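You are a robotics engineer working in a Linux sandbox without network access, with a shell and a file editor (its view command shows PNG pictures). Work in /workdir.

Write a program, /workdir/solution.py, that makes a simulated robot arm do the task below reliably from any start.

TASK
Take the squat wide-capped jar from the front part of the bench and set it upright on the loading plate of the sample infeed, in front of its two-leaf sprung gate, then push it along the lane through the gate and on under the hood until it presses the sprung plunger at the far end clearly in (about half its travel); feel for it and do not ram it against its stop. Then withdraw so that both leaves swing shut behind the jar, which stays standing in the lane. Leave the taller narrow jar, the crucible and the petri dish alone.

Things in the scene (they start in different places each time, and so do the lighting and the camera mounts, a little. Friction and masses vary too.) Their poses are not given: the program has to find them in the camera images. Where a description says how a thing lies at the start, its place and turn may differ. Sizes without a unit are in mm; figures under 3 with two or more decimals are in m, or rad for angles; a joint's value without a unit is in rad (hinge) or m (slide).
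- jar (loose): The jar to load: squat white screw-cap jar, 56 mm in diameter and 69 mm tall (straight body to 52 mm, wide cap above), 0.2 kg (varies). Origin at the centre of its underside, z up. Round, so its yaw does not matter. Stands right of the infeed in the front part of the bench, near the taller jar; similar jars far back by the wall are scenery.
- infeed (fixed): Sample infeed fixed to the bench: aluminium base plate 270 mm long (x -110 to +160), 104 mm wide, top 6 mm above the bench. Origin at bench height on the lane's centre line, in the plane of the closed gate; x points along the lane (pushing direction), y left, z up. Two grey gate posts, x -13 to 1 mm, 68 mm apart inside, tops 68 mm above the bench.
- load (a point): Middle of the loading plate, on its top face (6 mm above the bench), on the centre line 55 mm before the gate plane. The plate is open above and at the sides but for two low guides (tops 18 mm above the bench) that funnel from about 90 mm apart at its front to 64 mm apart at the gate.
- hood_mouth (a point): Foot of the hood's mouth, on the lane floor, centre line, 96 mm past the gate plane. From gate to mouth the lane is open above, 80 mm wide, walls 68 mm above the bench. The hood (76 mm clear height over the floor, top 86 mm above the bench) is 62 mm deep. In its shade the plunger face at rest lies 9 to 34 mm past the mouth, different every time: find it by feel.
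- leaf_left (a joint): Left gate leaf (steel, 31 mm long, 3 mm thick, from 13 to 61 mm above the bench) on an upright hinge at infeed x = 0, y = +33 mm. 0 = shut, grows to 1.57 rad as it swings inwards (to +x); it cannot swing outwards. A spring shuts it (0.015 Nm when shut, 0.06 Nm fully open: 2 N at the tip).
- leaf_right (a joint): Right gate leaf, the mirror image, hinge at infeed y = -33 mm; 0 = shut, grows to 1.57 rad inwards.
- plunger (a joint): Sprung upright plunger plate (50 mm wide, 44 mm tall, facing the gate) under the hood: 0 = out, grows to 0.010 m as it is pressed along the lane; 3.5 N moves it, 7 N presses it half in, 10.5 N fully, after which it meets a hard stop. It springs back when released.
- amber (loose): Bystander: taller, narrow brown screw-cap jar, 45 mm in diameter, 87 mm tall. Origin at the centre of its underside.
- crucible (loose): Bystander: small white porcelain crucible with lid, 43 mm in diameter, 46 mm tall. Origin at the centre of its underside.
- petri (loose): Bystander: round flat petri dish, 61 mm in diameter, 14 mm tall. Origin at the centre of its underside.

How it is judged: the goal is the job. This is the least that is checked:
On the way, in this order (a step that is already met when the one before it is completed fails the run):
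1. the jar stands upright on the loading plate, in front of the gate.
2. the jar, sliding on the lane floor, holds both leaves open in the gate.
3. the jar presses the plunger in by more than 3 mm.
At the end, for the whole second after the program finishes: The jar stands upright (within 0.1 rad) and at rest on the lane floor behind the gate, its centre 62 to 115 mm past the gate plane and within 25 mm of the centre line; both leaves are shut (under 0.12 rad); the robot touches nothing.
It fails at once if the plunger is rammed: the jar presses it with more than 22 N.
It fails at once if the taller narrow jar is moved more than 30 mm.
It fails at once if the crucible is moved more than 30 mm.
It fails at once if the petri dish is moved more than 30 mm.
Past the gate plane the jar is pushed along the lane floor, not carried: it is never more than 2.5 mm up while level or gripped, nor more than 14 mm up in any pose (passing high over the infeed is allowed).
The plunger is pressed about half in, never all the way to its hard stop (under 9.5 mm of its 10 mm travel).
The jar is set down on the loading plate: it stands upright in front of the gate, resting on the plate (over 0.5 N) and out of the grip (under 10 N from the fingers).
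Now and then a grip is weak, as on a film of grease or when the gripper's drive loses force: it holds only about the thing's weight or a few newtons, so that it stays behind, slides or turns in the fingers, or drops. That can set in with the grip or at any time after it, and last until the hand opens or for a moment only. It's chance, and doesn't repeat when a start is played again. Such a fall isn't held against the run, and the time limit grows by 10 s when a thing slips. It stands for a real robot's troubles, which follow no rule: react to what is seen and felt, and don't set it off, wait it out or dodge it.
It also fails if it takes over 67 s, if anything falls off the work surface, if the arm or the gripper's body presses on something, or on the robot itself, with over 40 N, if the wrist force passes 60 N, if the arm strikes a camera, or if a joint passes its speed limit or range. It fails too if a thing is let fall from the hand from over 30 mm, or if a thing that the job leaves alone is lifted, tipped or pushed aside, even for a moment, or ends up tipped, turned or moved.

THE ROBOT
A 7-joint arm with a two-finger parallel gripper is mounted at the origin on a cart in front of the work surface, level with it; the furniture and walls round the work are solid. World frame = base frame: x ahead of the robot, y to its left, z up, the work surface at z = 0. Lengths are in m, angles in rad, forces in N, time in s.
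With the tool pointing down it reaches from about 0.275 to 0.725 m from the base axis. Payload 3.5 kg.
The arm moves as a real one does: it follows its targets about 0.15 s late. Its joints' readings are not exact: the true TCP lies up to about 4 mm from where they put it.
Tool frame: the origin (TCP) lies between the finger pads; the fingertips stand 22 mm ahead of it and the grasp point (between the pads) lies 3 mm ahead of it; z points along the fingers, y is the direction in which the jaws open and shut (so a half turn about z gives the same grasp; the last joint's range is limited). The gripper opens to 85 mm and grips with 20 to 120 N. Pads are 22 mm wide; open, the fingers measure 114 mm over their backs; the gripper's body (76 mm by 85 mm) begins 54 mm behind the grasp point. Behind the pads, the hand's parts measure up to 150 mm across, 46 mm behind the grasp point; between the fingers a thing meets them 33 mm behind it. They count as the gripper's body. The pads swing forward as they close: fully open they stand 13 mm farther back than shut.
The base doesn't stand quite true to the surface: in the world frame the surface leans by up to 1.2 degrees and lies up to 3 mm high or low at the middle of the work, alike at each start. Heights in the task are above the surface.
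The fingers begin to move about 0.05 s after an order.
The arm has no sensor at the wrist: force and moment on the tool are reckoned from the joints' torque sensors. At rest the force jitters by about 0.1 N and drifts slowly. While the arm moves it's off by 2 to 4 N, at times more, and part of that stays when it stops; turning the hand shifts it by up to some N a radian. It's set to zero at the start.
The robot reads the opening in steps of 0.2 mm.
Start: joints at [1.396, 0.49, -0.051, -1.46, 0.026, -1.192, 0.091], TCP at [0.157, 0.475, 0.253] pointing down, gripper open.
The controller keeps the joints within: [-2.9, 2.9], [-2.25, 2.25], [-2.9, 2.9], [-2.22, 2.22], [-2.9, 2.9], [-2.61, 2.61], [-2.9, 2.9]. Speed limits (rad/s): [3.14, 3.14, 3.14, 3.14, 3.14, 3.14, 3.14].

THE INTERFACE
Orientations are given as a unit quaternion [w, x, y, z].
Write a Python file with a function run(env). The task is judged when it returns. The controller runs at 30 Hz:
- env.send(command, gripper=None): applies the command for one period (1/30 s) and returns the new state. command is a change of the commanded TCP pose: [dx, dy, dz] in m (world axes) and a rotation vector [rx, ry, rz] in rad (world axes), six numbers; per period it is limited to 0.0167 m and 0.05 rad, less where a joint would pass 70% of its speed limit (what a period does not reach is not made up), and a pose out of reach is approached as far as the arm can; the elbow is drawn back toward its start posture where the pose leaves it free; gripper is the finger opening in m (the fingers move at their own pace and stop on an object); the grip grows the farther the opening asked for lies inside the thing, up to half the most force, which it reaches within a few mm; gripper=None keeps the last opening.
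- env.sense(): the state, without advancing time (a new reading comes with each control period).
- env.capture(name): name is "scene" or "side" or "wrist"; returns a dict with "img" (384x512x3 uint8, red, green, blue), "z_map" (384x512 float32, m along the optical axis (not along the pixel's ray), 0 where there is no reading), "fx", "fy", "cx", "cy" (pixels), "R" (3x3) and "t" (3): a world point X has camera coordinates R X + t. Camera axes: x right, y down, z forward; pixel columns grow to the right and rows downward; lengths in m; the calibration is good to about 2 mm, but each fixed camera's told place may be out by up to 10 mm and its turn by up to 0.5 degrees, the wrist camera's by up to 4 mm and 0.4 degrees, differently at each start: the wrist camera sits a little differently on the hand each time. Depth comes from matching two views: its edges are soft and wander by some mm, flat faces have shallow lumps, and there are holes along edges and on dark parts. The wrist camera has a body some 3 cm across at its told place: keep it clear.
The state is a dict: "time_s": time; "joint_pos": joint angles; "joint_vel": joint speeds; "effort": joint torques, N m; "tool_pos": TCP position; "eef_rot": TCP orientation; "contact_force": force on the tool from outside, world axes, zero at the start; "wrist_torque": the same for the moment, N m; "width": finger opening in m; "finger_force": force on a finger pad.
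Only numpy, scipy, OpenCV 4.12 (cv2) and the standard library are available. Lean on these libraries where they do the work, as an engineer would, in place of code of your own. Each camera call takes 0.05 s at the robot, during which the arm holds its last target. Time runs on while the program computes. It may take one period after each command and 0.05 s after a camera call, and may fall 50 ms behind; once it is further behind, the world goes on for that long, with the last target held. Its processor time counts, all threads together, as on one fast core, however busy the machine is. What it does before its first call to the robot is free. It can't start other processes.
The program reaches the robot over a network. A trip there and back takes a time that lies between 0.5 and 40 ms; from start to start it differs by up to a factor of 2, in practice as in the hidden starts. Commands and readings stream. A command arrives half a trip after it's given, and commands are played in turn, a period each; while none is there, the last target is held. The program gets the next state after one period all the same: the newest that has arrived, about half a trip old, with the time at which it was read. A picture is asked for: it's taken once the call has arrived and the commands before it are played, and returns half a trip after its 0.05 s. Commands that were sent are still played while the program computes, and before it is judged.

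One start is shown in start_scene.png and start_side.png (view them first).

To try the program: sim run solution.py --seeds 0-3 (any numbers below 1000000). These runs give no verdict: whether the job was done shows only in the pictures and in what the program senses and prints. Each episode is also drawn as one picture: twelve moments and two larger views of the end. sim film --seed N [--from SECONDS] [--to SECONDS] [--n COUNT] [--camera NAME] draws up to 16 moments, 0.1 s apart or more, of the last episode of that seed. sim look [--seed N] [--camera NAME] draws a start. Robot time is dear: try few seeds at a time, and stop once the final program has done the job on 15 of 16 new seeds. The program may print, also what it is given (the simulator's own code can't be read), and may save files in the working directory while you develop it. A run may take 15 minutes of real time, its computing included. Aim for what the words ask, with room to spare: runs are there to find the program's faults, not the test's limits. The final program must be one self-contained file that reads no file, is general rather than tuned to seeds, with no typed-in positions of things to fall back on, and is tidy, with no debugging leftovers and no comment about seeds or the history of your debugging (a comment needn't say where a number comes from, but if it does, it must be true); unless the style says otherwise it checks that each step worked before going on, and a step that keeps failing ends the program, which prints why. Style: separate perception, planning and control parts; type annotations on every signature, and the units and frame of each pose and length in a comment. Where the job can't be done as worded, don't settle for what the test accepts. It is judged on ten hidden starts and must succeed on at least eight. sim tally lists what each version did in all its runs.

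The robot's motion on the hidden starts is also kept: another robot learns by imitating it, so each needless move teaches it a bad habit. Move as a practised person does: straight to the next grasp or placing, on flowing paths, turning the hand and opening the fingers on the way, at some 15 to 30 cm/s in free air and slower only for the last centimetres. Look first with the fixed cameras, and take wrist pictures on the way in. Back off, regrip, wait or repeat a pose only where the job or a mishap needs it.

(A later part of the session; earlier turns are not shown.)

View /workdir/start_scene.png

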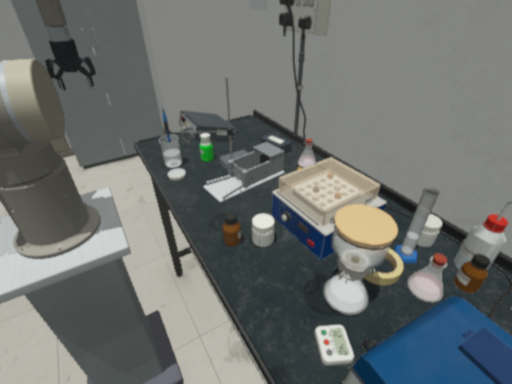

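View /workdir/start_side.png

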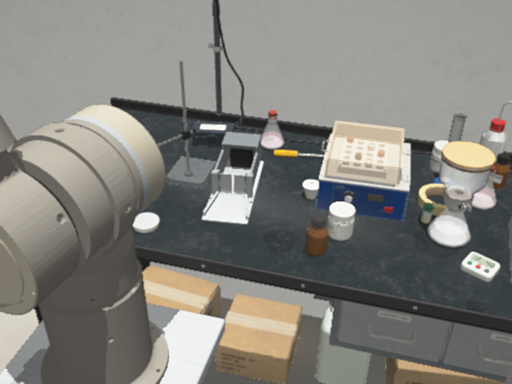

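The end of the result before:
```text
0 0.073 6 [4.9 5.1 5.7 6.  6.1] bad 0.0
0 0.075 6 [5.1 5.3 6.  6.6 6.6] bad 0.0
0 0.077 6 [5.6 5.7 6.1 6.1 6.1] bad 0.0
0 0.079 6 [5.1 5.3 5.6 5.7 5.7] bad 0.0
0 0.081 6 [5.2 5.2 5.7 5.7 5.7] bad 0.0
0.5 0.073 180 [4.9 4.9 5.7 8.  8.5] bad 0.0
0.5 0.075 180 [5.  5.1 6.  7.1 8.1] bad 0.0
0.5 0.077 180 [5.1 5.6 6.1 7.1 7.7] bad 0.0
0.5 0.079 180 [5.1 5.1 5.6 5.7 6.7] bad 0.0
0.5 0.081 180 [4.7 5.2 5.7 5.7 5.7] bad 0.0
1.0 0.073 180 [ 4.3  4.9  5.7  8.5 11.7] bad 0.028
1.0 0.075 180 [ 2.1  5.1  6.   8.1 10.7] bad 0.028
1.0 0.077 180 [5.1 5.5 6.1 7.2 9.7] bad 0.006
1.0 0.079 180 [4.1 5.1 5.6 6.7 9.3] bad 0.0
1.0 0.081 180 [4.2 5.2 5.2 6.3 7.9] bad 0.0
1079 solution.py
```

```bash
cd /workdir; sim run solution.py --seeds 100-107
```

```bash
cd /workdir; sed -n 334,795p solution.py
```

```text
seed 100: ran (16.57 s, 0.05 s of it while the program computed)
  peaks (forces smoothed over 0.04 s; joint_speed as a share of its limit): {'wrist_N': 15.31, 'joint_speed': 0.23}
  printed:
    Plunger felt with the jar at 81 mm, pressed 5.3 mm with 8.5 N.
    Done: the jar stands 82 mm past the shut gate, +2 mm off the centre line.
seed 101: ran (14.71 s, 0.06 s of it while the program computed)
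  peaks (forces smoothed over 0.04 s; joint_speed as a share of its limit): {'wrist_N': 17.82, 'joint_speed': 0.24}
  printed:
    Plunger felt with the jar at 82 mm, pressed 5.0 mm with 8.0 N.
    Done: the jar stands 84 mm past the shut gate, +3 mm off the centre line.
seed 102: ran (15.61 s, 0.05 s of it while the program computed)
  peaks (forces smoothed over 0.04 s; joint_speed as a share of its limit): {'wrist_N': 14.22, 'joint_speed': 0.23}
  printed:
    Plunger felt with the jar at 77 mm, pressed 5.3 mm with 8.0 N.
    Done: the jar stands 79 mm past the shut gate, -2 mm off the centre line.
seed 103: ran (16.82 s, 0.07 s of it while the program computed)
  peaks (forces smoothed over 0.04 s; joint_speed as a share of its limit): {'wrist_N': 15.12, 'joint_speed': 0.24}
  printed:
    Plunger felt with the jar at 99 mm, pressed 5.3 mm with 8.0 N.
    Done: the jar stands 100 mm past the shut gate, +1 mm off the centre line.
seed 104: ran (16.81 s, 0.07 s of it while the program computed)
  peaks (forces smoothed over 0.04 s; joint_speed as a share of its limit): {'wrist_N': 16.17, 'joint_speed': 0.23}
  printed:
    Plunger felt with the jar at 97 mm, pressed 5.4 mm with 8.0 N.
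    Done: the jar stands 98 mm past the shut gate, -1 mm off the centre line.
seed 105: ran (14.89 s, 0.07 s of it while the program computed)
  peaks (forces smoothed over 0.04 s; joint_speed as a share of its limit): {'wrist_N': 16.74, 'joint_speed': 0.23}
  printed:
    Plunger felt with the jar at 85 mm, pressed 5.1 mm with 7.6 N.
    Done: the jar stands 86 mm past the shut gate, +3 mm off the centre line.
seed 106: ran (16.59 s, 0.05 s of it while the program computed)
  peaks (forces smoothed over 0.04 s; joint_speed as a share of its limit): {'wrist_N': 16.98, 'joint_speed': 0.21}
  printed:
    Plunger felt with the jar at 87 mm, pressed 5.3 mm with 7.0 N.
    Done: the jar stands 87 mm past the shut gate, +3 mm off the centre line.
seed 107: ran (16.43 s, 0.07 s of it while the program computed)
  peaks (forces smoothed over 0.04 s; joint_speed as a share of its limit): {'wrist_N': 16.03, 'joint_speed': 0.24}
  printed:
    Plunger felt with the jar at 98 mm, pressed 5.1 mm with 7.7 N.
    Done: the jar stands 99 mm past the shut gate, -1 mm off the centre line.
seed 100 drawn, picture: /workdir/pics/film_36_100.png
seed 101 drawn, picture: /workdir/pics/film_36_101.png
seed 102 drawn, picture: /workdir/pics/film_36_102.png
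seed 103 drawn, picture: /workdir/pics/film_36_103.png
seed 104 drawn, picture: /workdir/pics/film_36_104.png
seed 105 drawn, picture: /workdir/pics/film_36_105.png
seed 106 drawn, picture: /workdir/pics/film_36_106.png
seed 107 drawn, picture: /workdir/pics/film_36_107.png
8 run
```

```text
    """Place (m, bench frame) of the free-standing pale disc of the jar's size and height."""
    points, pale = view.points[view.solid], view.pale[view.solid]
    z = points[:, 2]
    radius = np.linalg.norm(kernel_offsets(0.048), axis=-1)
    disc, ring = radius < JAR_RADIUS, (radius > JAR_RADIUS + 0.008) & (radius < 0.048)
    caps = occupancy(points[pale & (z > 0.060) & (z < 0.088)])
    caps = cv2.morphologyEx(caps, cv2.MORPH_CLOSE, np.ones((3, 3), np.uint8))
    score = (correlate(caps, 1.0 * disc - ring)
             - correlate(occupancy(points[(z > 0.095) | (z < 0.015)]), 1.0 * disc)) / disc.sum()
    centres = cell_centres()
    x, y = np.moveaxis(infeed.local(centres), -1, 0)
    score[(np.linalg.norm(centres, axis=-1) > MAX_REACH) | (y > 0.08) | ((x > 0) & (y > -0.06))] = 0
    return centres[np.unravel_index(score.argmax(), GRID_SHAPE)] if score.max() > 0.25 else None


def fit_rim(points: Array) -> Array | None:
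    """Centre (m) of the cap's disc, which may be partly hidden, among plane `points` (m, about 0)."""
    pixel, half = 0.001, 80  # m; pixels
    image = np.zeros((2 * half, 2 * half), np.uint8)
    cols, rows = np.clip(np.rint(points / pixel).astype(int) + half, 0, 2 * half - 1).T
    image[rows, cols] = 1
    image = cv2.morphologyEx(image, cv2.MORPH_CLOSE, np.ones((5, 5), np.uint8))
    outline = max(cv2.findContours(image, cv2.RETR_EXTERNAL, cv2.CHAIN_APPROX_NONE)[0], key=cv2.contourArea)
    if cv2.contourArea(outline) * pixel ** 2 < 0.2 * np.pi * CAP_RADIUS ** 2:
        return None
    rim = (outline[:, 0] - half) * pixel
    start = (np.array(cv2.minEnclosingCircle(outline)[0]) - half) * pixel
    fit = least_squares(lambda p: np.linalg.norm(rim - p, axis=1) - CAP_RADIUS, start,
                        loss="arctan", f_scale=WRIST_NOISE, max_nfev=15, ftol=1e-4)
    return fit.x if np.mean(np.abs(fit.fun) < 1.5 * WRIST_NOISE) > 0.45 else None


def fit_cap(points: Array) -> Jar | None:
    """The flat round cap among wrist camera `points` (m, z up); None if there is none."""
    if len(points) < 40:
        return None
    a, b, c = points[np.random.default_rng(0).integers(len(points), size=(3, 80))]
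    normals = np.cross(b - a, c - a)
    normals /= np.linalg.norm(normals, axis=1, keepdims=True) + 1e-12
    levels = (normals * a).sum(axis=1)
    voters = points[::1 + len(points) // 500]
    votes = (np.abs(np.einsum("nk,pk->np", voters, normals) - levels) < WRIST_NOISE).sum(axis=0)
    best = np.argmax(votes * (np.abs(normals[:, 2]) > 0.8))
    cap = points[np.abs((points * normals[best]).sum(axis=1) - levels[best]) < 1.5 * WRIST_NOISE]
    if len(cap) < 40:
        return None
    middle = cap.mean(axis=0)
    axes = np.linalg.eigh(np.cov(cap.T))[1].T  # the normal, then two axes in the plane
    if abs(axes[0, 2]) < 0.8:
        return None
    centre = fit_rim(turned(cap - middle, axes)[:, 1:])
    return None if centre is None else Jar(middle + centre @ axes[1:], axes[0] * np.sign(axes[0, 2]))


def fit_jar(view: View, guess: Array | None, ceiling: float = 0.095) -> Jar | None:
    """The standing jar near `guess` and under `ceiling` (m, bench frame) in a wrist view, if any."""
    if guess is None:
        return None
    z = view.points[:, 2]
    points = view.points[view.pale & (z > 0.060) & (z < ceiling)]
    return fit_cap(points[np.linalg.norm(points[:, :2] - guess[:2], axis=1) < JAR_RADIUS + 0.015])


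def floor_height(view: View, infeed: Infeed) -> float:
    """Height (m, bench frame) at which the lane floor is seen; its nominal one if it is not."""
    x, y, z = infeed.local(view.points[view.solid]).T
    floor = z[(x > -0.03) & (x < 0.06) & (np.abs(y) < 0.025) & (np.abs(z - FLOOR_Z) < 0.005)]
    return float(np.median(floor)) if len(floor) > 50 else FLOOR_Z


def obstacle_points(view: View, jar: Array) -> Array:
    """Points (m, bench frame) of all that stands on the bench but the jar at `jar` (m)."""
    points = view.points[view.solid & (view.points[:, 2] > 0.02) & (view.points[:, 2] < 0.35)]
    return points[np.linalg.norm(points[:, :2] - jar[:2], axis=1) > JAR_RADIUS + 0.012]


def bench_edge(view: View) -> float:
    """x (m, bench frame) of the bench's front edge."""
    x, _, z = view.points[view.solid].T
    return float(np.percentile(x[(np.abs(z) < 0.004) & (x > 0.25)], 0.3))


def leaves_shut(view: View, infeed: Infeed) -> bool:
    """Whether the inner half of each leaf is seen in the gate plane."""
    x, y, z = infeed.local(view.points[view.points[:, 2] > 0.045]).T
    for side in (1, -1):
        leaf = (z < 0.064) & (side * y > 0.002) & (side * y < 0.026) & (x > -0.01) & (x < 0.034)
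        tip = leaf & (side * y < 0.016)
        if tip.sum() < 5 or np.median(x[tip]) > 0.004:
            return False
    return True


def plunger_touch(travel: Array, force: Array) -> tuple[float, float] | None:
    """Where (m, as `travel`) the pushing `force` (N) met the plunger, and its level before.

    The force also carries friction and the torque sensors' offset, so the spring's
    law is fitted on top of an unknown level and must clearly beat a level alone.
    """
    starts = travel[8:-2]
    if len(starts) == 0:
        return None
    depth = travel - starts[:, None]
    rest = force - np.where(depth > 0, PLUNGER_PRELOAD + PLUNGER_RATE * depth, 0.0)
    best = int(np.argmin(rest.var(axis=1)))
    if (force.var() - rest[best].var()) * len(force) < 3 * PLUNGER_PRELOAD ** 2:
        return None
    return float(starts[best]), float(force[:8 + best].mean())


# ======================================================================
# Planning
# ======================================================================

POSE_WEIGHTS = np.array([1.0, 1.0, 1.0, 0.22, 0.22])  # m of path per unit of each pose entry


class Obstacles:
    """Horizontal distance to whatever stands higher than a given level."""

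    LEVELS = np.arange(0.028, 0.25, 0.01)  # m, bench frame; the lowest is above the guides

    def __init__(self, points: Array) -> None:
        """`points` are in m, bench frame."""
        heights = np.zeros(GRID_SHAPE)
        np.maximum.at(heights, cells(points), points[:, 2])
        self.distance = CELL * np.array([
            cv2.distanceTransform((heights <= level).astype(np.uint8), cv2.DIST_L2, 5)
            for level in self.LEVELS])

    def clearance(self, poses: Array, discs: Array) -> Array:
        """Side room (m) of upright `discs` carried by the hand, at each of `poses`.

        A disc is [x, y, lowest z, radius] in m, hand frame.
        """
        yaw, tilt = poses[:, 3:4], poses[:, 4:5]
        x, y, z, radius = discs.T
        x, z = x * np.cos(tilt) - z * np.sin(tilt), z * np.cos(tilt) + x * np.sin(tilt)
        centres = poses[:, None, :2] + np.stack([np.cos(yaw) * x - np.sin(yaw) * y,
                                                 np.sin(yaw) * x + np.cos(yaw) * y], axis=-1)
        level = np.searchsorted(self.LEVELS, poses[:, 2:3] + z - 0.005) - 1
        return (self.distance[(np.maximum(level, 0), *cells(centres))] - radius).min(axis=1)


def hand_discs(opening: float) -> Array:
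    """Fingers, knuckles, body and camera at `opening` (m), as discs for Obstacles.clearance."""
    sides = [[0.0, side * (opening / 2 + out), z, radius] for side in (1, -1)
             for out, z, radius in ((0.005, -TIP_LENGTH, 0.012), (0.020, 0.028, 0.016))]
    return np.array(sides + [[0.0, 0.0, 0.045, 0.046], [0.073, -0.005, 0.100, 0.022]])


def jar_disc(hold: float, tilt: float) -> Array:
    """The upright jar, held `hold` (m) above its underside at `tilt` (rad), as such a disc."""
    return np.array([[-hold * np.sin(tilt), 0.0, -hold * np.cos(tilt), JAR_RADIUS]])


def wrist_reach(poses: Array) -> Array:
    """Distance (m) of the wrist from the base axis at each of the hand `poses`."""
    x, y, _, yaw, tilt = poses.T
    back = WRIST_LENGTH * np.sin(tilt)
    return np.hypot(x - back * np.cos(yaw), y - back * np.sin(yaw))


def raised(pose: Array, z: float) -> Array:
    """The hand pose `pose` moved to the height `z` (m, bench frame)."""
    return np.r_[pose[:2], z, pose[3:]]


def path_length(path: Array) -> Array:
    """Length (m) of a path of hand poses up to each of them, turning included."""
    return np.r_[0.0, np.cumsum(np.linalg.norm(np.diff(path, axis=0) * POSE_WEIGHTS, axis=1))]


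def resample(path: Array, along: Array, at: Array) -> Array:
    """The poses of `path`, which lie at `along`, interpolated at `at`."""
    return np.column_stack([np.interp(at, along, column) for column in path.T])


def rounded(waypoints: list[Array], radii: list[float], spacing: float = 0.002) -> Array:
    """Hand poses every `spacing` (m) along `waypoints`, corners cut within `radii` (m)."""
    corners = np.array(waypoints)
    legs = np.maximum(np.diff(path_length(corners)), 1e-9)
    wanted = np.r_[0.0, radii, 0.0]
    share = np.minimum(1 / legs, 1 / np.maximum(wanted[:-1] + wanted[1:], 1e-9))
    u = np.linspace(0, 1, 40)[:, None]
    pieces = [corners[:1]]
    for i in range(1, len(corners) - 1):
        before = (corners[i - 1] - corners[i]) * wanted[i] * share[i - 1]
        after = (corners[i + 1] - corners[i]) * wanted[i] * share[i]
        pieces.append(corners[i] + (1 - u) ** 2 * before + u ** 2 * after)
    path = np.vstack(pieces + [corners[-1:]])
    along = path_length(path)
    return resample(path, along, np.linspace(0, along[-1], 3 + int(along[-1] / spacing)))


def timed(path: Array, speed: float | Array, end_speed: float = 0.0) -> Array:
    """One hand pose per period along `path`, from rest to `end_speed`, within `speed` (m/s)."""
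    along = path_length(path)
    if along[-1] < 1e-5:
        return path[-1:]
    stride = along[-1] / (len(path) - 1)
    bend = np.linalg.norm(np.diff(path[:, :3], 2, axis=0), axis=1) / stride ** 2
    limit = np.minimum(np.square(speed), ACCELERATION / np.maximum(np.pad(bend, 1), 1e-6))
    limit[[0, -1]] = 0.0, end_speed ** 2
    gain = 2 * ACCELERATION * along
    limit = np.minimum(np.minimum.accumulate(limit - gain) + gain,
                       np.minimum.accumulate((limit + gain)[::-1])[::-1] - gain)
    speeds = np.sqrt(np.maximum(limit, 0.0))
    times = np.r_[0.0, np.cumsum(2 * np.diff(along) / (speeds[1:] + speeds[:-1]))]
    return resample(path, times, np.linspace(0, times[-1], 1 + int(np.ceil(times[-1] / PERIOD)))[1:])


def easing_in(path: Array, speed: float, last: float, last_speed: float) -> Array:
    """Speed limits along `path` that fall from `speed` to `last_speed` (m/s) for the `last` m."""
    along = path_length(path)
    return np.minimum(speed, last_speed + 4.5 * np.maximum(along[-1] - along - last, 0.0))


def retarget(poses: Array, goal: Array, steps: int) -> Array:
    """`poses` eased over within `steps` periods so that they end at the hand pose `goal`."""
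    u = np.minimum(np.arange(1, len(poses) + 1) / max(min(steps, len(poses)), 1), 1.0)[:, None]
    return poses + u * u * (3 - 2 * u) * (goal - poses[-1])


def crowding(clearance: Array) -> Array:
    """Cost of `clearance` (m): 0 with room to spare, 1 on touching."""
    return np.maximum(1 - clearance / 0.025, 0.0) ** 3


def plan_grasp(jar: Jar, obstacles: Obstacles, yaw: float, turn: float,
               tilts: tuple[float, ...] = (TILT, STEEP_TILT, 0.0)) -> Array | None:
    """Hand pose (bench frame) on the jar, or None if there is no room for one.

    It leaves `yaw` by up to `turn`, and the first of `tilts` (rad), only to gain room.
    """
    poses = np.array([np.r_[jar.at(GRIP_Z), yaw + change, tilt]
                      for change in np.linspace(-turn, turn, 41) for tilt in tilts])
    room = obstacles.clearance(poses, hand_discs(CLEAR_OPENING))
    usable = (room > 0.0) & (wrist_reach(poses) > MIN_WRIST_REACH)
    cost = 12 * crowding(room) + np.abs(poses[:, 3] - yaw) + 3 * np.abs(poses[:, 4] - tilts[0])
    if jar.lean > UPRIGHT:  # jaws that close along the lean stand the jar up
        cost += 4 * np.abs(np.cos(poses[:, 3] - np.arctan2(jar.axis[1], jar.axis[0])))
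    return poses[usable][np.argmin(cost[usable])] if usable.any() else None


def plan_approach(start: Array, infeed: Infeed, grasp: Array) -> Array:
    """Timed hand poses from `start` across the loading plate and down round the jar."""
    overlook = infeed.pose(LOAD_X + 0.02, 0.0, start[2])
    overlook[3] = (infeed.yaw + grasp[3]) / 2
    path = rounded([start, overlook, raised(grasp, LOOK_Z), grasp], [0.15, LOOK_Z - HOVER_Z])
    return timed(path, easing_in(path, FREE_SPEED, 0.005, 0.06))


def plan_hop(start: Array, goal: Array, obstacles: Obstacles) -> Array:
    """Timed hand poses of the empty hand from `start` up, across and down to `goal`."""
    for z in (HOVER_Z + 0.015, LOOK_Z, 0.25):
        path = rounded([start, raised(start, max(z, start[2])), raised(goal, z), goal], [0.025, 0.025])
        aloft = path[:, 2] > HOVER_Z
        if obstacles.clearance(path[aloft], hand_discs(CLEAR_OPENING)).min() > 0.0:
            break
    return timed(path, easing_in(path, FREE_SPEED, 0.005, 0.06))


def plan_regrasp(start: Array, grasp: Array, obstacles: Obstacles) -> Array:
    """Timed hand poses to `grasp`: direct if the open fingers at `start` are in line with it."""
    ahead, aside, _ = Rotation.from_euler("z", -start[3]).apply(grasp[:3] - start[:3])  # m, hand frame
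    if abs(ahead) < 0.04 and abs(aside) < 0.006 and abs(grasp[3] - start[3]) < 0.15:
        return timed(rounded([start, grasp], []), 0.12)
    return plan_hop(start, grasp, obstacles)


def plan_carry(start: Array, infeed: Infeed, obstacles: Obstacles, edge_x: float) -> Array:
    """Timed hand poses that take the jar gripped at `start` down on to the loading plate.

    A low way round an obstacle is preferred to a high one over it, as long as it
    is roomy and stays behind the bench's edge at `edge_x` (m, bench frame).
    Room is left for a jar that has slid down to the fingertips.
    """
    goal = infeed.pose(LOAD_X, 0.0, FLOOR_Z + GRIP_Z - OVERTRAVEL, start[4])
    discs = np.vstack([hand_discs(2 * JAR_RADIUS), jar_disc(JAR_HEIGHT + TIP_LENGTH, start[4])])
    heading = goal[:2] - start[:2]
    across = np.r_[-heading[1], heading[0], 0, 0, 0] / max(np.linalg.norm(heading), 1e-6)

    def route(rise: float, shares: tuple[float, ...], swerve: float, spacing: float) -> Array:
        """Path `rise` (m) above the lowest, `swerve` (m) aside at `shares` of the way."""
        z = CARRY_Z + rise + GRIP_Z
        first, last = raised(start, z), raised(goal, z)
        vias = [first + share * (last - first) + swerve * across for share in shares]
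        corner = 0.028 + rise / 2
        return rounded([start, first, *vias, last, goal], [corner] + [0.10] * len(vias) + [corner], spacing)

    def cost(option: tuple[float, tuple[float, ...], float]) -> float:
        """Length (m) of a route plus its penalties."""
        path = route(*option, 0.008)
        unsafe = path[:, 0].min() < min(edge_x + 0.035, start[0]) or wrist_reach(path).min() < MIN_WRIST_REACH
        squeeze = crowding(obstacles.clearance(path, discs)).mean()
        return path_length(path)[-1] * (1 + 30 * squeeze) + 4 * option[0] + unsafe

    options = [(rise, (), 0.0) for rise in (0.0, 0.05, 0.10, 0.13)]
    options += [(0.0, shares, swerve) for shares in ((0.2,), (0.5,), (0.8,), (0.05, 0.6), (0.3, 0.9))
                for swerve in (-0.08, -0.05, -0.025, 0.02, 0.035, 0.05, 0.065, 0.08, 0.095, 0.11, 0.13)]
    path = route(*min(options, key=cost), 0.002)
    room = obstacles.clearance(path, discs)
    if room.min() < min(room[0], 0.0) - 0.004:
        raise StepFailed("there is no clear way from the jar to the loading plate")
    return timed(path, easing_in(path, CARRY_SPEED, OVERTRAVEL + 0.001, TOUCH_SPEED))


def plan_lowering(start: Array, goal: Array) -> Array:
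    """Timed hand poses from `start` down to `goal`, where the jar should touch, and a little on."""
    path = rounded([start, raised(goal, goal[2] - OVERTRAVEL)], [])
    return timed(path, easing_in(path, CARRY_SPEED, OVERTRAVEL + 0.005, TOUCH_SPEED))


def off_infeed(infeed: Infeed, place: Array) -> bool:
    """Whether a jar at `place` (m, bench frame) is clear of the infeed's base plate."""
    x, y = infeed.local(place)[:2]
    return abs(y) > PLATE_HALF_WIDTH + JAR_RADIUS or x < PLATE_FRONT_X - JAR_RADIUS


def between_guides(infeed: Infeed, place: Array) -> bool:
    """Whether a jar at `place` (m, bench frame) is over the loading plate, inside the guides."""
    x, y = infeed.local(place)[:2]
    return abs(x - LOAD_X) < 0.024 and abs(y) < 0.012


def plan_refuge(pose: Array, hold: float, infeed: Infeed, obstacles: Obstacles) -> Array | None:
    """Hand pose right under `pose` that sets down a jar held `hold` (m) up; None if none is safe."""
    if between_guides(infeed, pose):
        return raised(pose, FLOOR_Z + hold)
    down = raised(pose, hold)
    discs = np.vstack([hand_discs(RELEASE_OPENING), jar_disc(hold, pose[4])])
    if off_infeed(infeed, pose) and obstacles.clearance(down[None], discs)[0] > 0.0:
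        return down
    return pose if pose[2] - hold < GUIDE_TOP_Z - 0.005 else None  # too low to be taken any farther


def plan_crawl(start: Array, route: Array) -> Array:
    """Slow timed hand poses from `start` over the rest of `route`, without going down."""
    nearest = int(np.argmin(np.linalg.norm(route[:, :2] - start[:2], axis=1)))
    rest = [raised(pose, start[2]) for pose in [*route[nearest + 3::6], route[-1]]]
    return timed(rounded([start, *rest], [0.01] * (len(rest) - 1)), 0.06)


def push_pose(infeed: Infeed, x: float, y: float = 0.0) -> Array:
    """Hand pose (bench frame) whose tips touch a jar centred at x, y (m, infeed frame)."""
    pose = infeed.pose(x - PUSH_REACH, y, PUSH_Z, TILT)
    pose[4] -= np.clip((MIN_WRIST_REACH - wrist_reach(pose)) / WRIST_LENGTH, 0.0, TILT)
    return pose


def opening_behind(distance: float) -> float:
    """Least opening (m) that clears the round jar with the TCP `distance` (m) behind its centre."""
    edge = max(distance - (PUSH_REACH - JAR_RADIUS), 0.0)
    chord = 2 * np.sqrt(max((RELEASE_OPENING / 2) ** 2 - edge ** 2, 0.0))
    return max(float(chord), PUSH_OPENING)


# ======================================================================
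# Control
# ======================================================================

class Arm:
    """Streams hand poses (bench frame) to the robot and reports what it feels."""

    def __init__(self, env: Any) -> None:
        self.env = env
        self.state: Record = env.sense()
        self.opening = OPEN  # m, as ordered
        self.force_offset = np.zeros(3)  # N, world frame: the slowly changing part of the force
        self.level_on(np.zeros(3))

    def level_on(self, plane: Array) -> None:
        """Work above the bench top `plane` (as View.plane), from where the arm now rests."""
        self.plane = plane.copy()  # in use
        self.seen_plane = plane.copy()  # the latest estimate, eased in while moving
        self.sent_position = np.array(self.state["tool_pos"])  # m, world frame
        self.sent_rotation = tool_rotation(self.state)  # world frame
        self.target = self.pose()  # hand pose, bench frame

    def cancel_sag(self) -> None:
        """Match the record of orders to the true height, during a level move.

        At the start the arm hangs a little below its target, and rises to it as it moves.
        """
        self.sent_position[2] += self.pose()[2] - self.target[2]

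    def pose(self) -> Array:
        """The measured hand pose (bench frame)."""
        rotation, origin = levelling(self.plane)
        yaw, pitch, _ = (rotation.inv() * tool_rotation(self.state) * FLIP).as_euler("ZYX")
        return np.r_[rotation.inv().apply(self.state["tool_pos"] - origin), yaw, -pitch]

    def jolt(self) -> Array:
        """The force (N, world frame) that has newly come on the hand."""
        return self.state["contact_force"] - self.force_offset

    def capture(self, camera: str) -> Record:
        """Take a picture."""
        picture = self.env.capture(camera)
        self.state = self.env.sense()
        return picture

    def step(self, pose: Array) -> None:
        """Order the hand pose `pose` and the present opening for one period."""
        self.plane += 0.2 * (self.seen_plane - self.plane)
        self.force_offset += np.clip(0.15 * self.jolt(), -0.2, 0.2)
        level, origin = levelling(self.plane)
        position = level.apply(pose[:3]) + origin
        rotation = level * Rotation.from_euler("ZY", [pose[3], -pose[4]]) * FLIP
        move = position - self.sent_position
        turn = (rotation * self.sent_rotation.inv()).as_rotvec()
        move /= max(1.0, np.linalg.norm(move) / 0.016)
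        turn /= max(1.0, np.linalg.norm(turn) / 0.049)
        self.state = self.env.send(np.r_[move, turn], self.opening)
        self.sent_position += move
        self.sent_rotation = Rotation.from_rotvec(turn) * self.sent_rotation
        self.target = np.array(pose)

    def follow(self, poses: Array, force_limit: float = 15.0,
               go_on: Callable[[], bool] = lambda: True) -> bool:
        """Play one hand pose per period; False if a bump (N) or `go_on` cuts that short."""
        for pose in poses:
            self.step(pose)
            if np.linalg.norm(self.jolt()) > force_limit:
                self.step(self.pose())
                return False
            if not go_on():
                return False
        return True

    def hold(self, done: Callable[[], bool], timeout: float) -> bool:
        """Keep the target until `done`; False if `timeout` (s) passes first or on a bump."""
        self.follow(np.tile(self.target, (round(timeout / PERIOD), 1)), 35.0, lambda: not done())
        return done()

    def settle(self) -> None:
        """Let the arm catch up with its target."""
        for _ in range(round(0.6 / PERIOD)):
            before = self.state
            self.step(self.target)
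            moved = np.linalg.norm(self.state["tool_pos"] - before["tool_pos"])
            if moved < 0.004 * (self.state["time_s"] - before["time_s"]):
                return

    def stop_descending(self) -> None:
        """Stay at the height reached, or just above it to take the load off a surface."""
        self.step(raised(self.target, max(self.target[2], self.pose()[2] + 0.001)))

    def squeeze(self) -> bool:
        """Tighten the closing fingers until the pads press on the jar; whether they do."""
        def tighten() -> bool:
            """Order a little less while the fingers have arrived and the grip is too light."""
            gripped = self.state["finger_force"] > LEAST_GRIP
            if not gripped and self.state["width"] < GRIP_OPENING + 0.0006:
                self.opening -= 0.0001
            return gripped and self.state["width"] < 2 * JAR_RADIUS

        return self.hold(tighten, 1.0)

    def touch_down(self, poses: Array) -> None:
        """Follow `poses` down until the surface is felt under the jar, and let go."""
```

```bash
cd /workdir; sim run solution.py --seeds 108-115 2>&1 | tail -120
```

```text
seed 108: ran (15.94 s, 0.11 s of it while the program computed)
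  peaks (forces smoothed over 0.04 s; joint_speed as a share of its limit): {'wrist_N': 18.77, 'joint_speed': 0.24}
  printed:
    Plunger felt with the jar at 99 mm, pressed 5.3 mm with 8.1 N.
    Done: the jar stands 101 mm past the shut gate, -3 mm off the centre line.
seed 109: ran (15.18 s, 0.07 s of it while the program computed)
  peaks (forces smoothed over 0.04 s; joint_speed as a share of its limit): {'wrist_N': 12.03, 'joint_speed': 0.25}
  printed:
    Plunger felt with the jar at 93 mm, pressed 5.3 mm with 7.1 N.
    Done: the jar stands 94 mm past the shut gate, -1 mm off the centre line.
seed 110: ran (14.62 s)
  peaks (forces smoothed over 0.04 s; joint_speed as a share of its limit): {'wrist_N': 20.2, 'joint_speed': 0.23}
  printed:
    Plunger felt with the jar at 83 mm, pressed 5.6 mm with 7.6 N.
    Done: the jar stands 84 mm past the shut gate, +1 mm off the centre line.
seed 111: ran (16.23 s, 0.06 s of it while the program computed)
  peaks (forces smoothed over 0.04 s; joint_speed as a share of its limit): {'wrist_N': 19.12, 'joint_speed': 0.22}
  printed:
    Plunger felt with the jar at 96 mm, pressed 5.3 mm with 8.9 N.
    Done: the jar stands 97 mm past the shut gate, -4 mm off the centre line.
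seed 112: ran (14.54 s, 0.08 s of it while the program computed)
  peaks (forces smoothed over 0.04 s; joint_speed as a share of its limit): {'wrist_N': 16.51, 'joint_speed': 0.23}
  printed:
    Plunger felt with the jar at 78 mm, pressed 5.4 mm with 6.0 N.
    Done: the jar stands 79 mm past the shut gate, +1 mm off the centre line.
seed 113: ran (15.03 s, 0.1 s of it while the program computed)
  peaks (forces smoothed over 0.04 s; joint_speed as a share of its limit): {'wrist_N': 13.37, 'joint_speed': 0.24}
  printed:
    Plunger felt with the jar at 87 mm, pressed 5.3 mm with 9.4 N.
    Done: the jar stands 89 mm past the shut gate, +1 mm off the centre line.
seed 114: ran (15.34 s, 0.05 s of it while the program computed)
  peaks (forces smoothed over 0.04 s; joint_speed as a share of its limit): {'wrist_N': 16.65, 'joint_speed': 0.23}
  printed:
    Plunger felt with the jar at 101 mm, pressed 5.4 mm with 6.4 N.
    Done: the jar stands 102 mm past the shut gate, -1 mm off the centre line.
seed 115: ran (15.24 s, 0.07 s of it while the program computed)
  peaks (forces smoothed over 0.04 s; joint_speed as a share of its limit): {'wrist_N': 13.96, 'joint_speed': 0.23}
  printed:
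    Plunger felt with the jar at 75 mm, pressed 5.0 mm with 7.2 N.
    Done: the jar stands 78 mm past the shut gate, +2 mm off the centre line.
seed 108 drawn, picture: /workdir/pics/film_44_108.png
seed 109 drawn, picture: /workdir/pics/film_44_109.png
seed 110 drawn, picture: /workdir/pics/film_44_110.png
seed 111 drawn, picture: /workdir/pics/film_44_111.png
seed 112 drawn, picture: /workdir/pics/film_44_112.png
seed 113 drawn, picture: /workdir/pics/film_44_113.png
seed 114 drawn, picture: /workdir/pics/film_44_114.png
seed 115 drawn, picture: /workdir/pics/film_44_115.png
8 run
```

View /workdir/pics/film_44_112.png

```bash
cd /workdir; sim tally; python3 -c "
import cv2
print(cv2.imread('pics/film_44_112.png').shape)"
```

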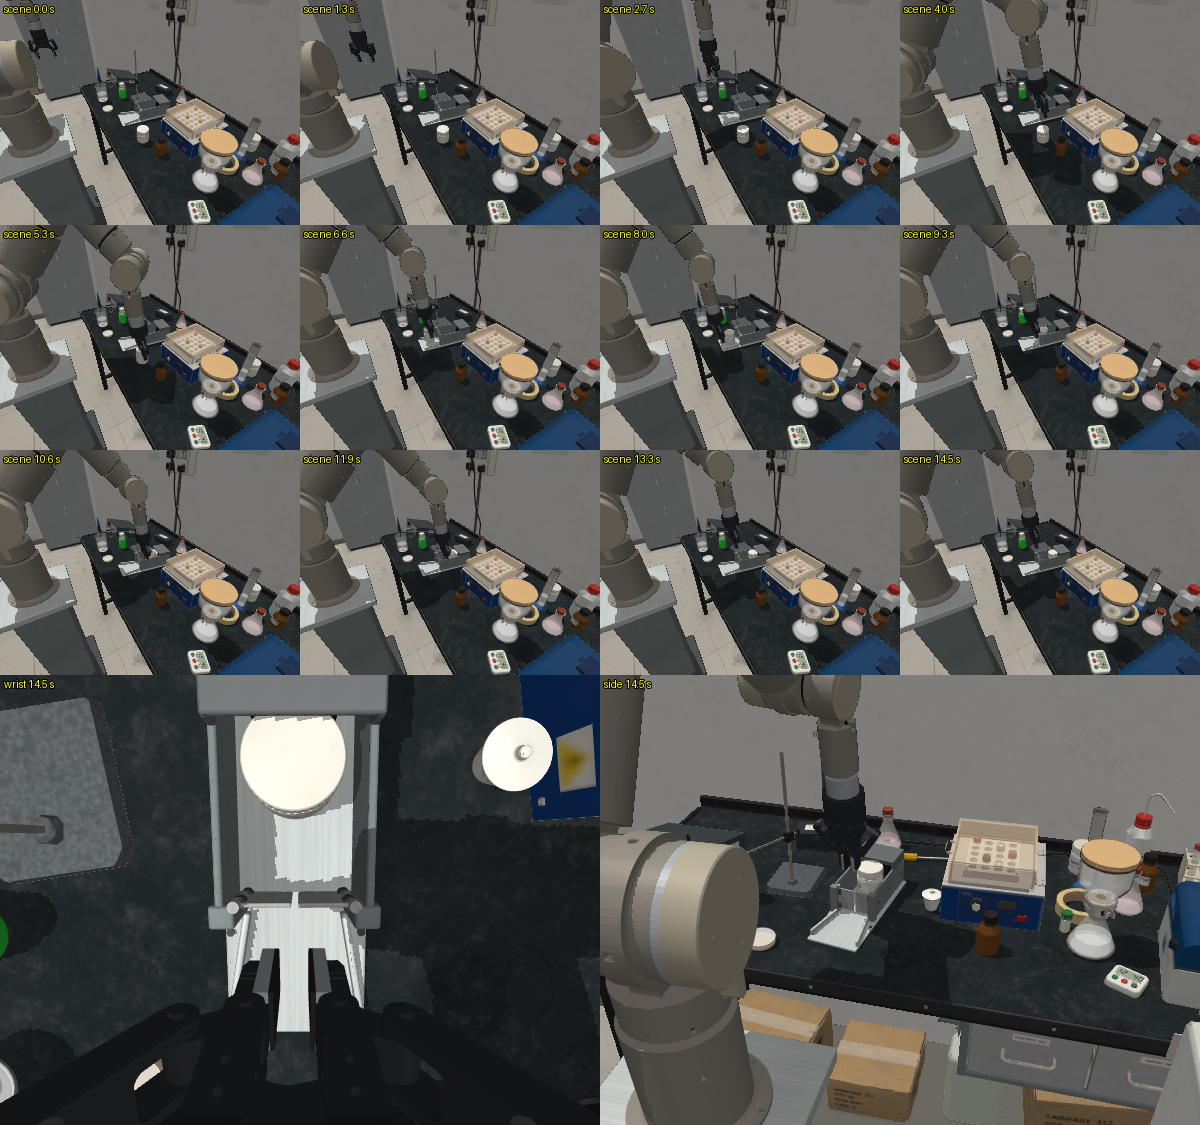

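```text
versions 1-5: 17 runs
version 6, dev/inj_a.py: 1 runs, on seeds 9; peak wrist force 18 N, highest fall 0 mm, largest shift of a thing to be left alone 0 mm
version 7, dev/inj_b.py: 1 runs, on seeds 10; peak wrist force 22 N, highest fall 10 mm, largest shift of a thing to be left alone 0 mm
version 8, dev/inj_d.py: 1 runs, on seeds 11; peak wrist force 16 N, highest fall 4 mm, largest shift of a thing to be left alone 0 mm
version 9, dev/inj_e.py: 1 runs, on seeds 12; peak wrist force 60 N, highest fall 10 mm, largest shift of a thing to be left alone 0 mm
version 10, dev/inj_c.py: 1 runs, on seeds 13; peak wrist force 36 N, highest fall 8 mm, largest shift of a thing to be left alone 0 mm
version 11, dev/inj_f.py: 1 runs, on seeds 14; peak wrist force 21 N, highest fall 9 mm, largest shift of a thing to be left alone 0 mm
version 12, dev/logged.py: 1 runs, on seeds 15; peak wrist force 7 N, highest fall 0 mm, largest shift of a thing to be left alone 0 mm
version 13, dev/inj_e.py: 1 runs, on seeds 12; peak wrist force 18 N, highest fall 30 mm, largest shift of a thing to be left alone 1 mm
version 14, dev/inj_g.py: 1 runs, on seeds 16; peak wrist force 18 N, highest fall 0 mm, largest shift of a thing to be left alone 0 mm
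version 15, dev/inj_h.py: 1 runs, on seeds 17; peak wrist force 15 N, highest fall 8 mm, largest shift of a thing to be left alone 0 mm
version 16, dev/inj_a.py: 1 runs, on seeds 18; peak wrist force 16 N, highest fall 0 mm, largest shift of a thing to be left alone 0 mm
version 17, solution.py as it stands: 16 runs, on seeds 100-115; peak wrist force 20 N, highest fall 0 mm, largest shift of a thing to be left alone 0 mm
(1125, 1200, 3)
```

```bash
cd /workdir; python3 - <<'E'
import cv2, numpy as np, glob
t=[]
for s in range(100,116):
    f=sorted(glob.glob(f'pics/film_*_{s}.png'))[-1]
    im=cv2.imread(f)[675:,:600]
    im=cv2.resize(im,(400,300),interpolation=cv2.INTER_AREA)
    cv2.putText(im,str(s),(340,290),0,0.7,(0,255,255),2)
    t.append(im)
cv2.imwrite('pics/ends.png',np.vstack([np.hstack(t[i:i+4]) for i in range(0,16,4)]))
E
python3 -m py_compile solution.py && wc -l solution.py; grep -nE "open\(|np\.save|imwrite|seed|TODO" solution.py
```

View /workdir/pics/ends.png

```text
1079 solution.py
```

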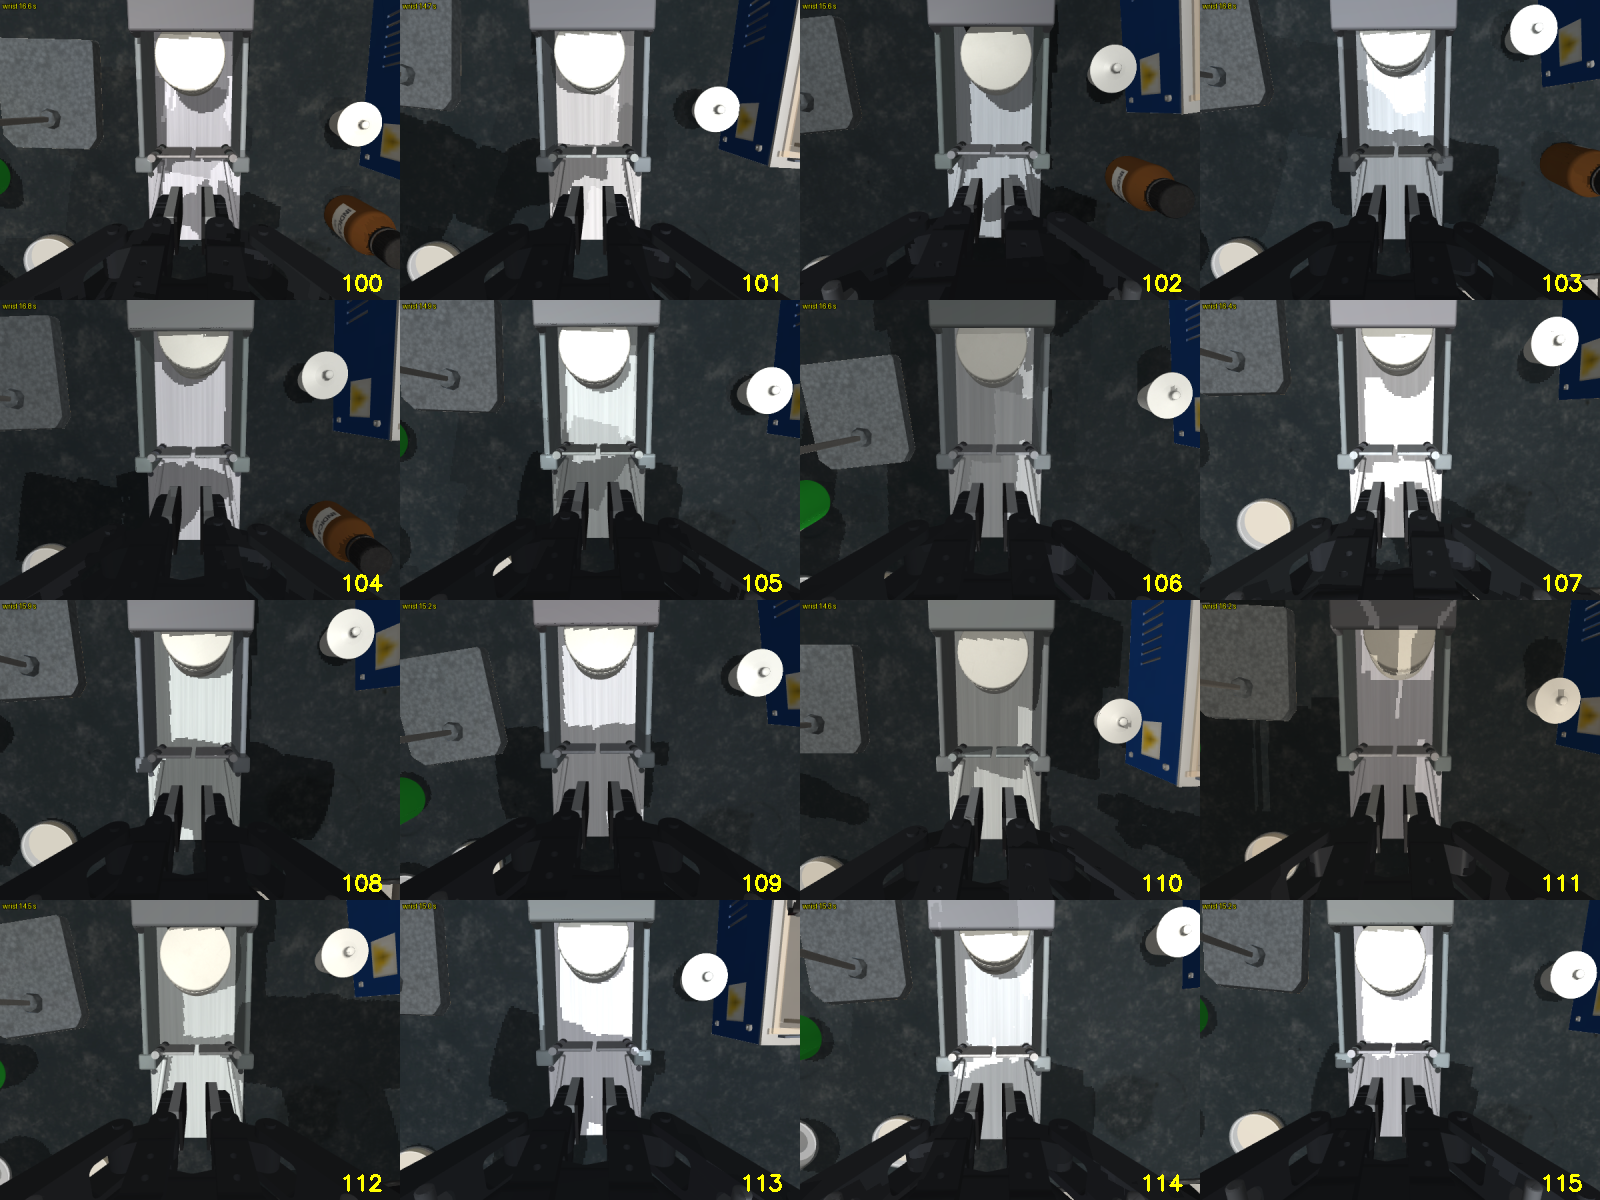

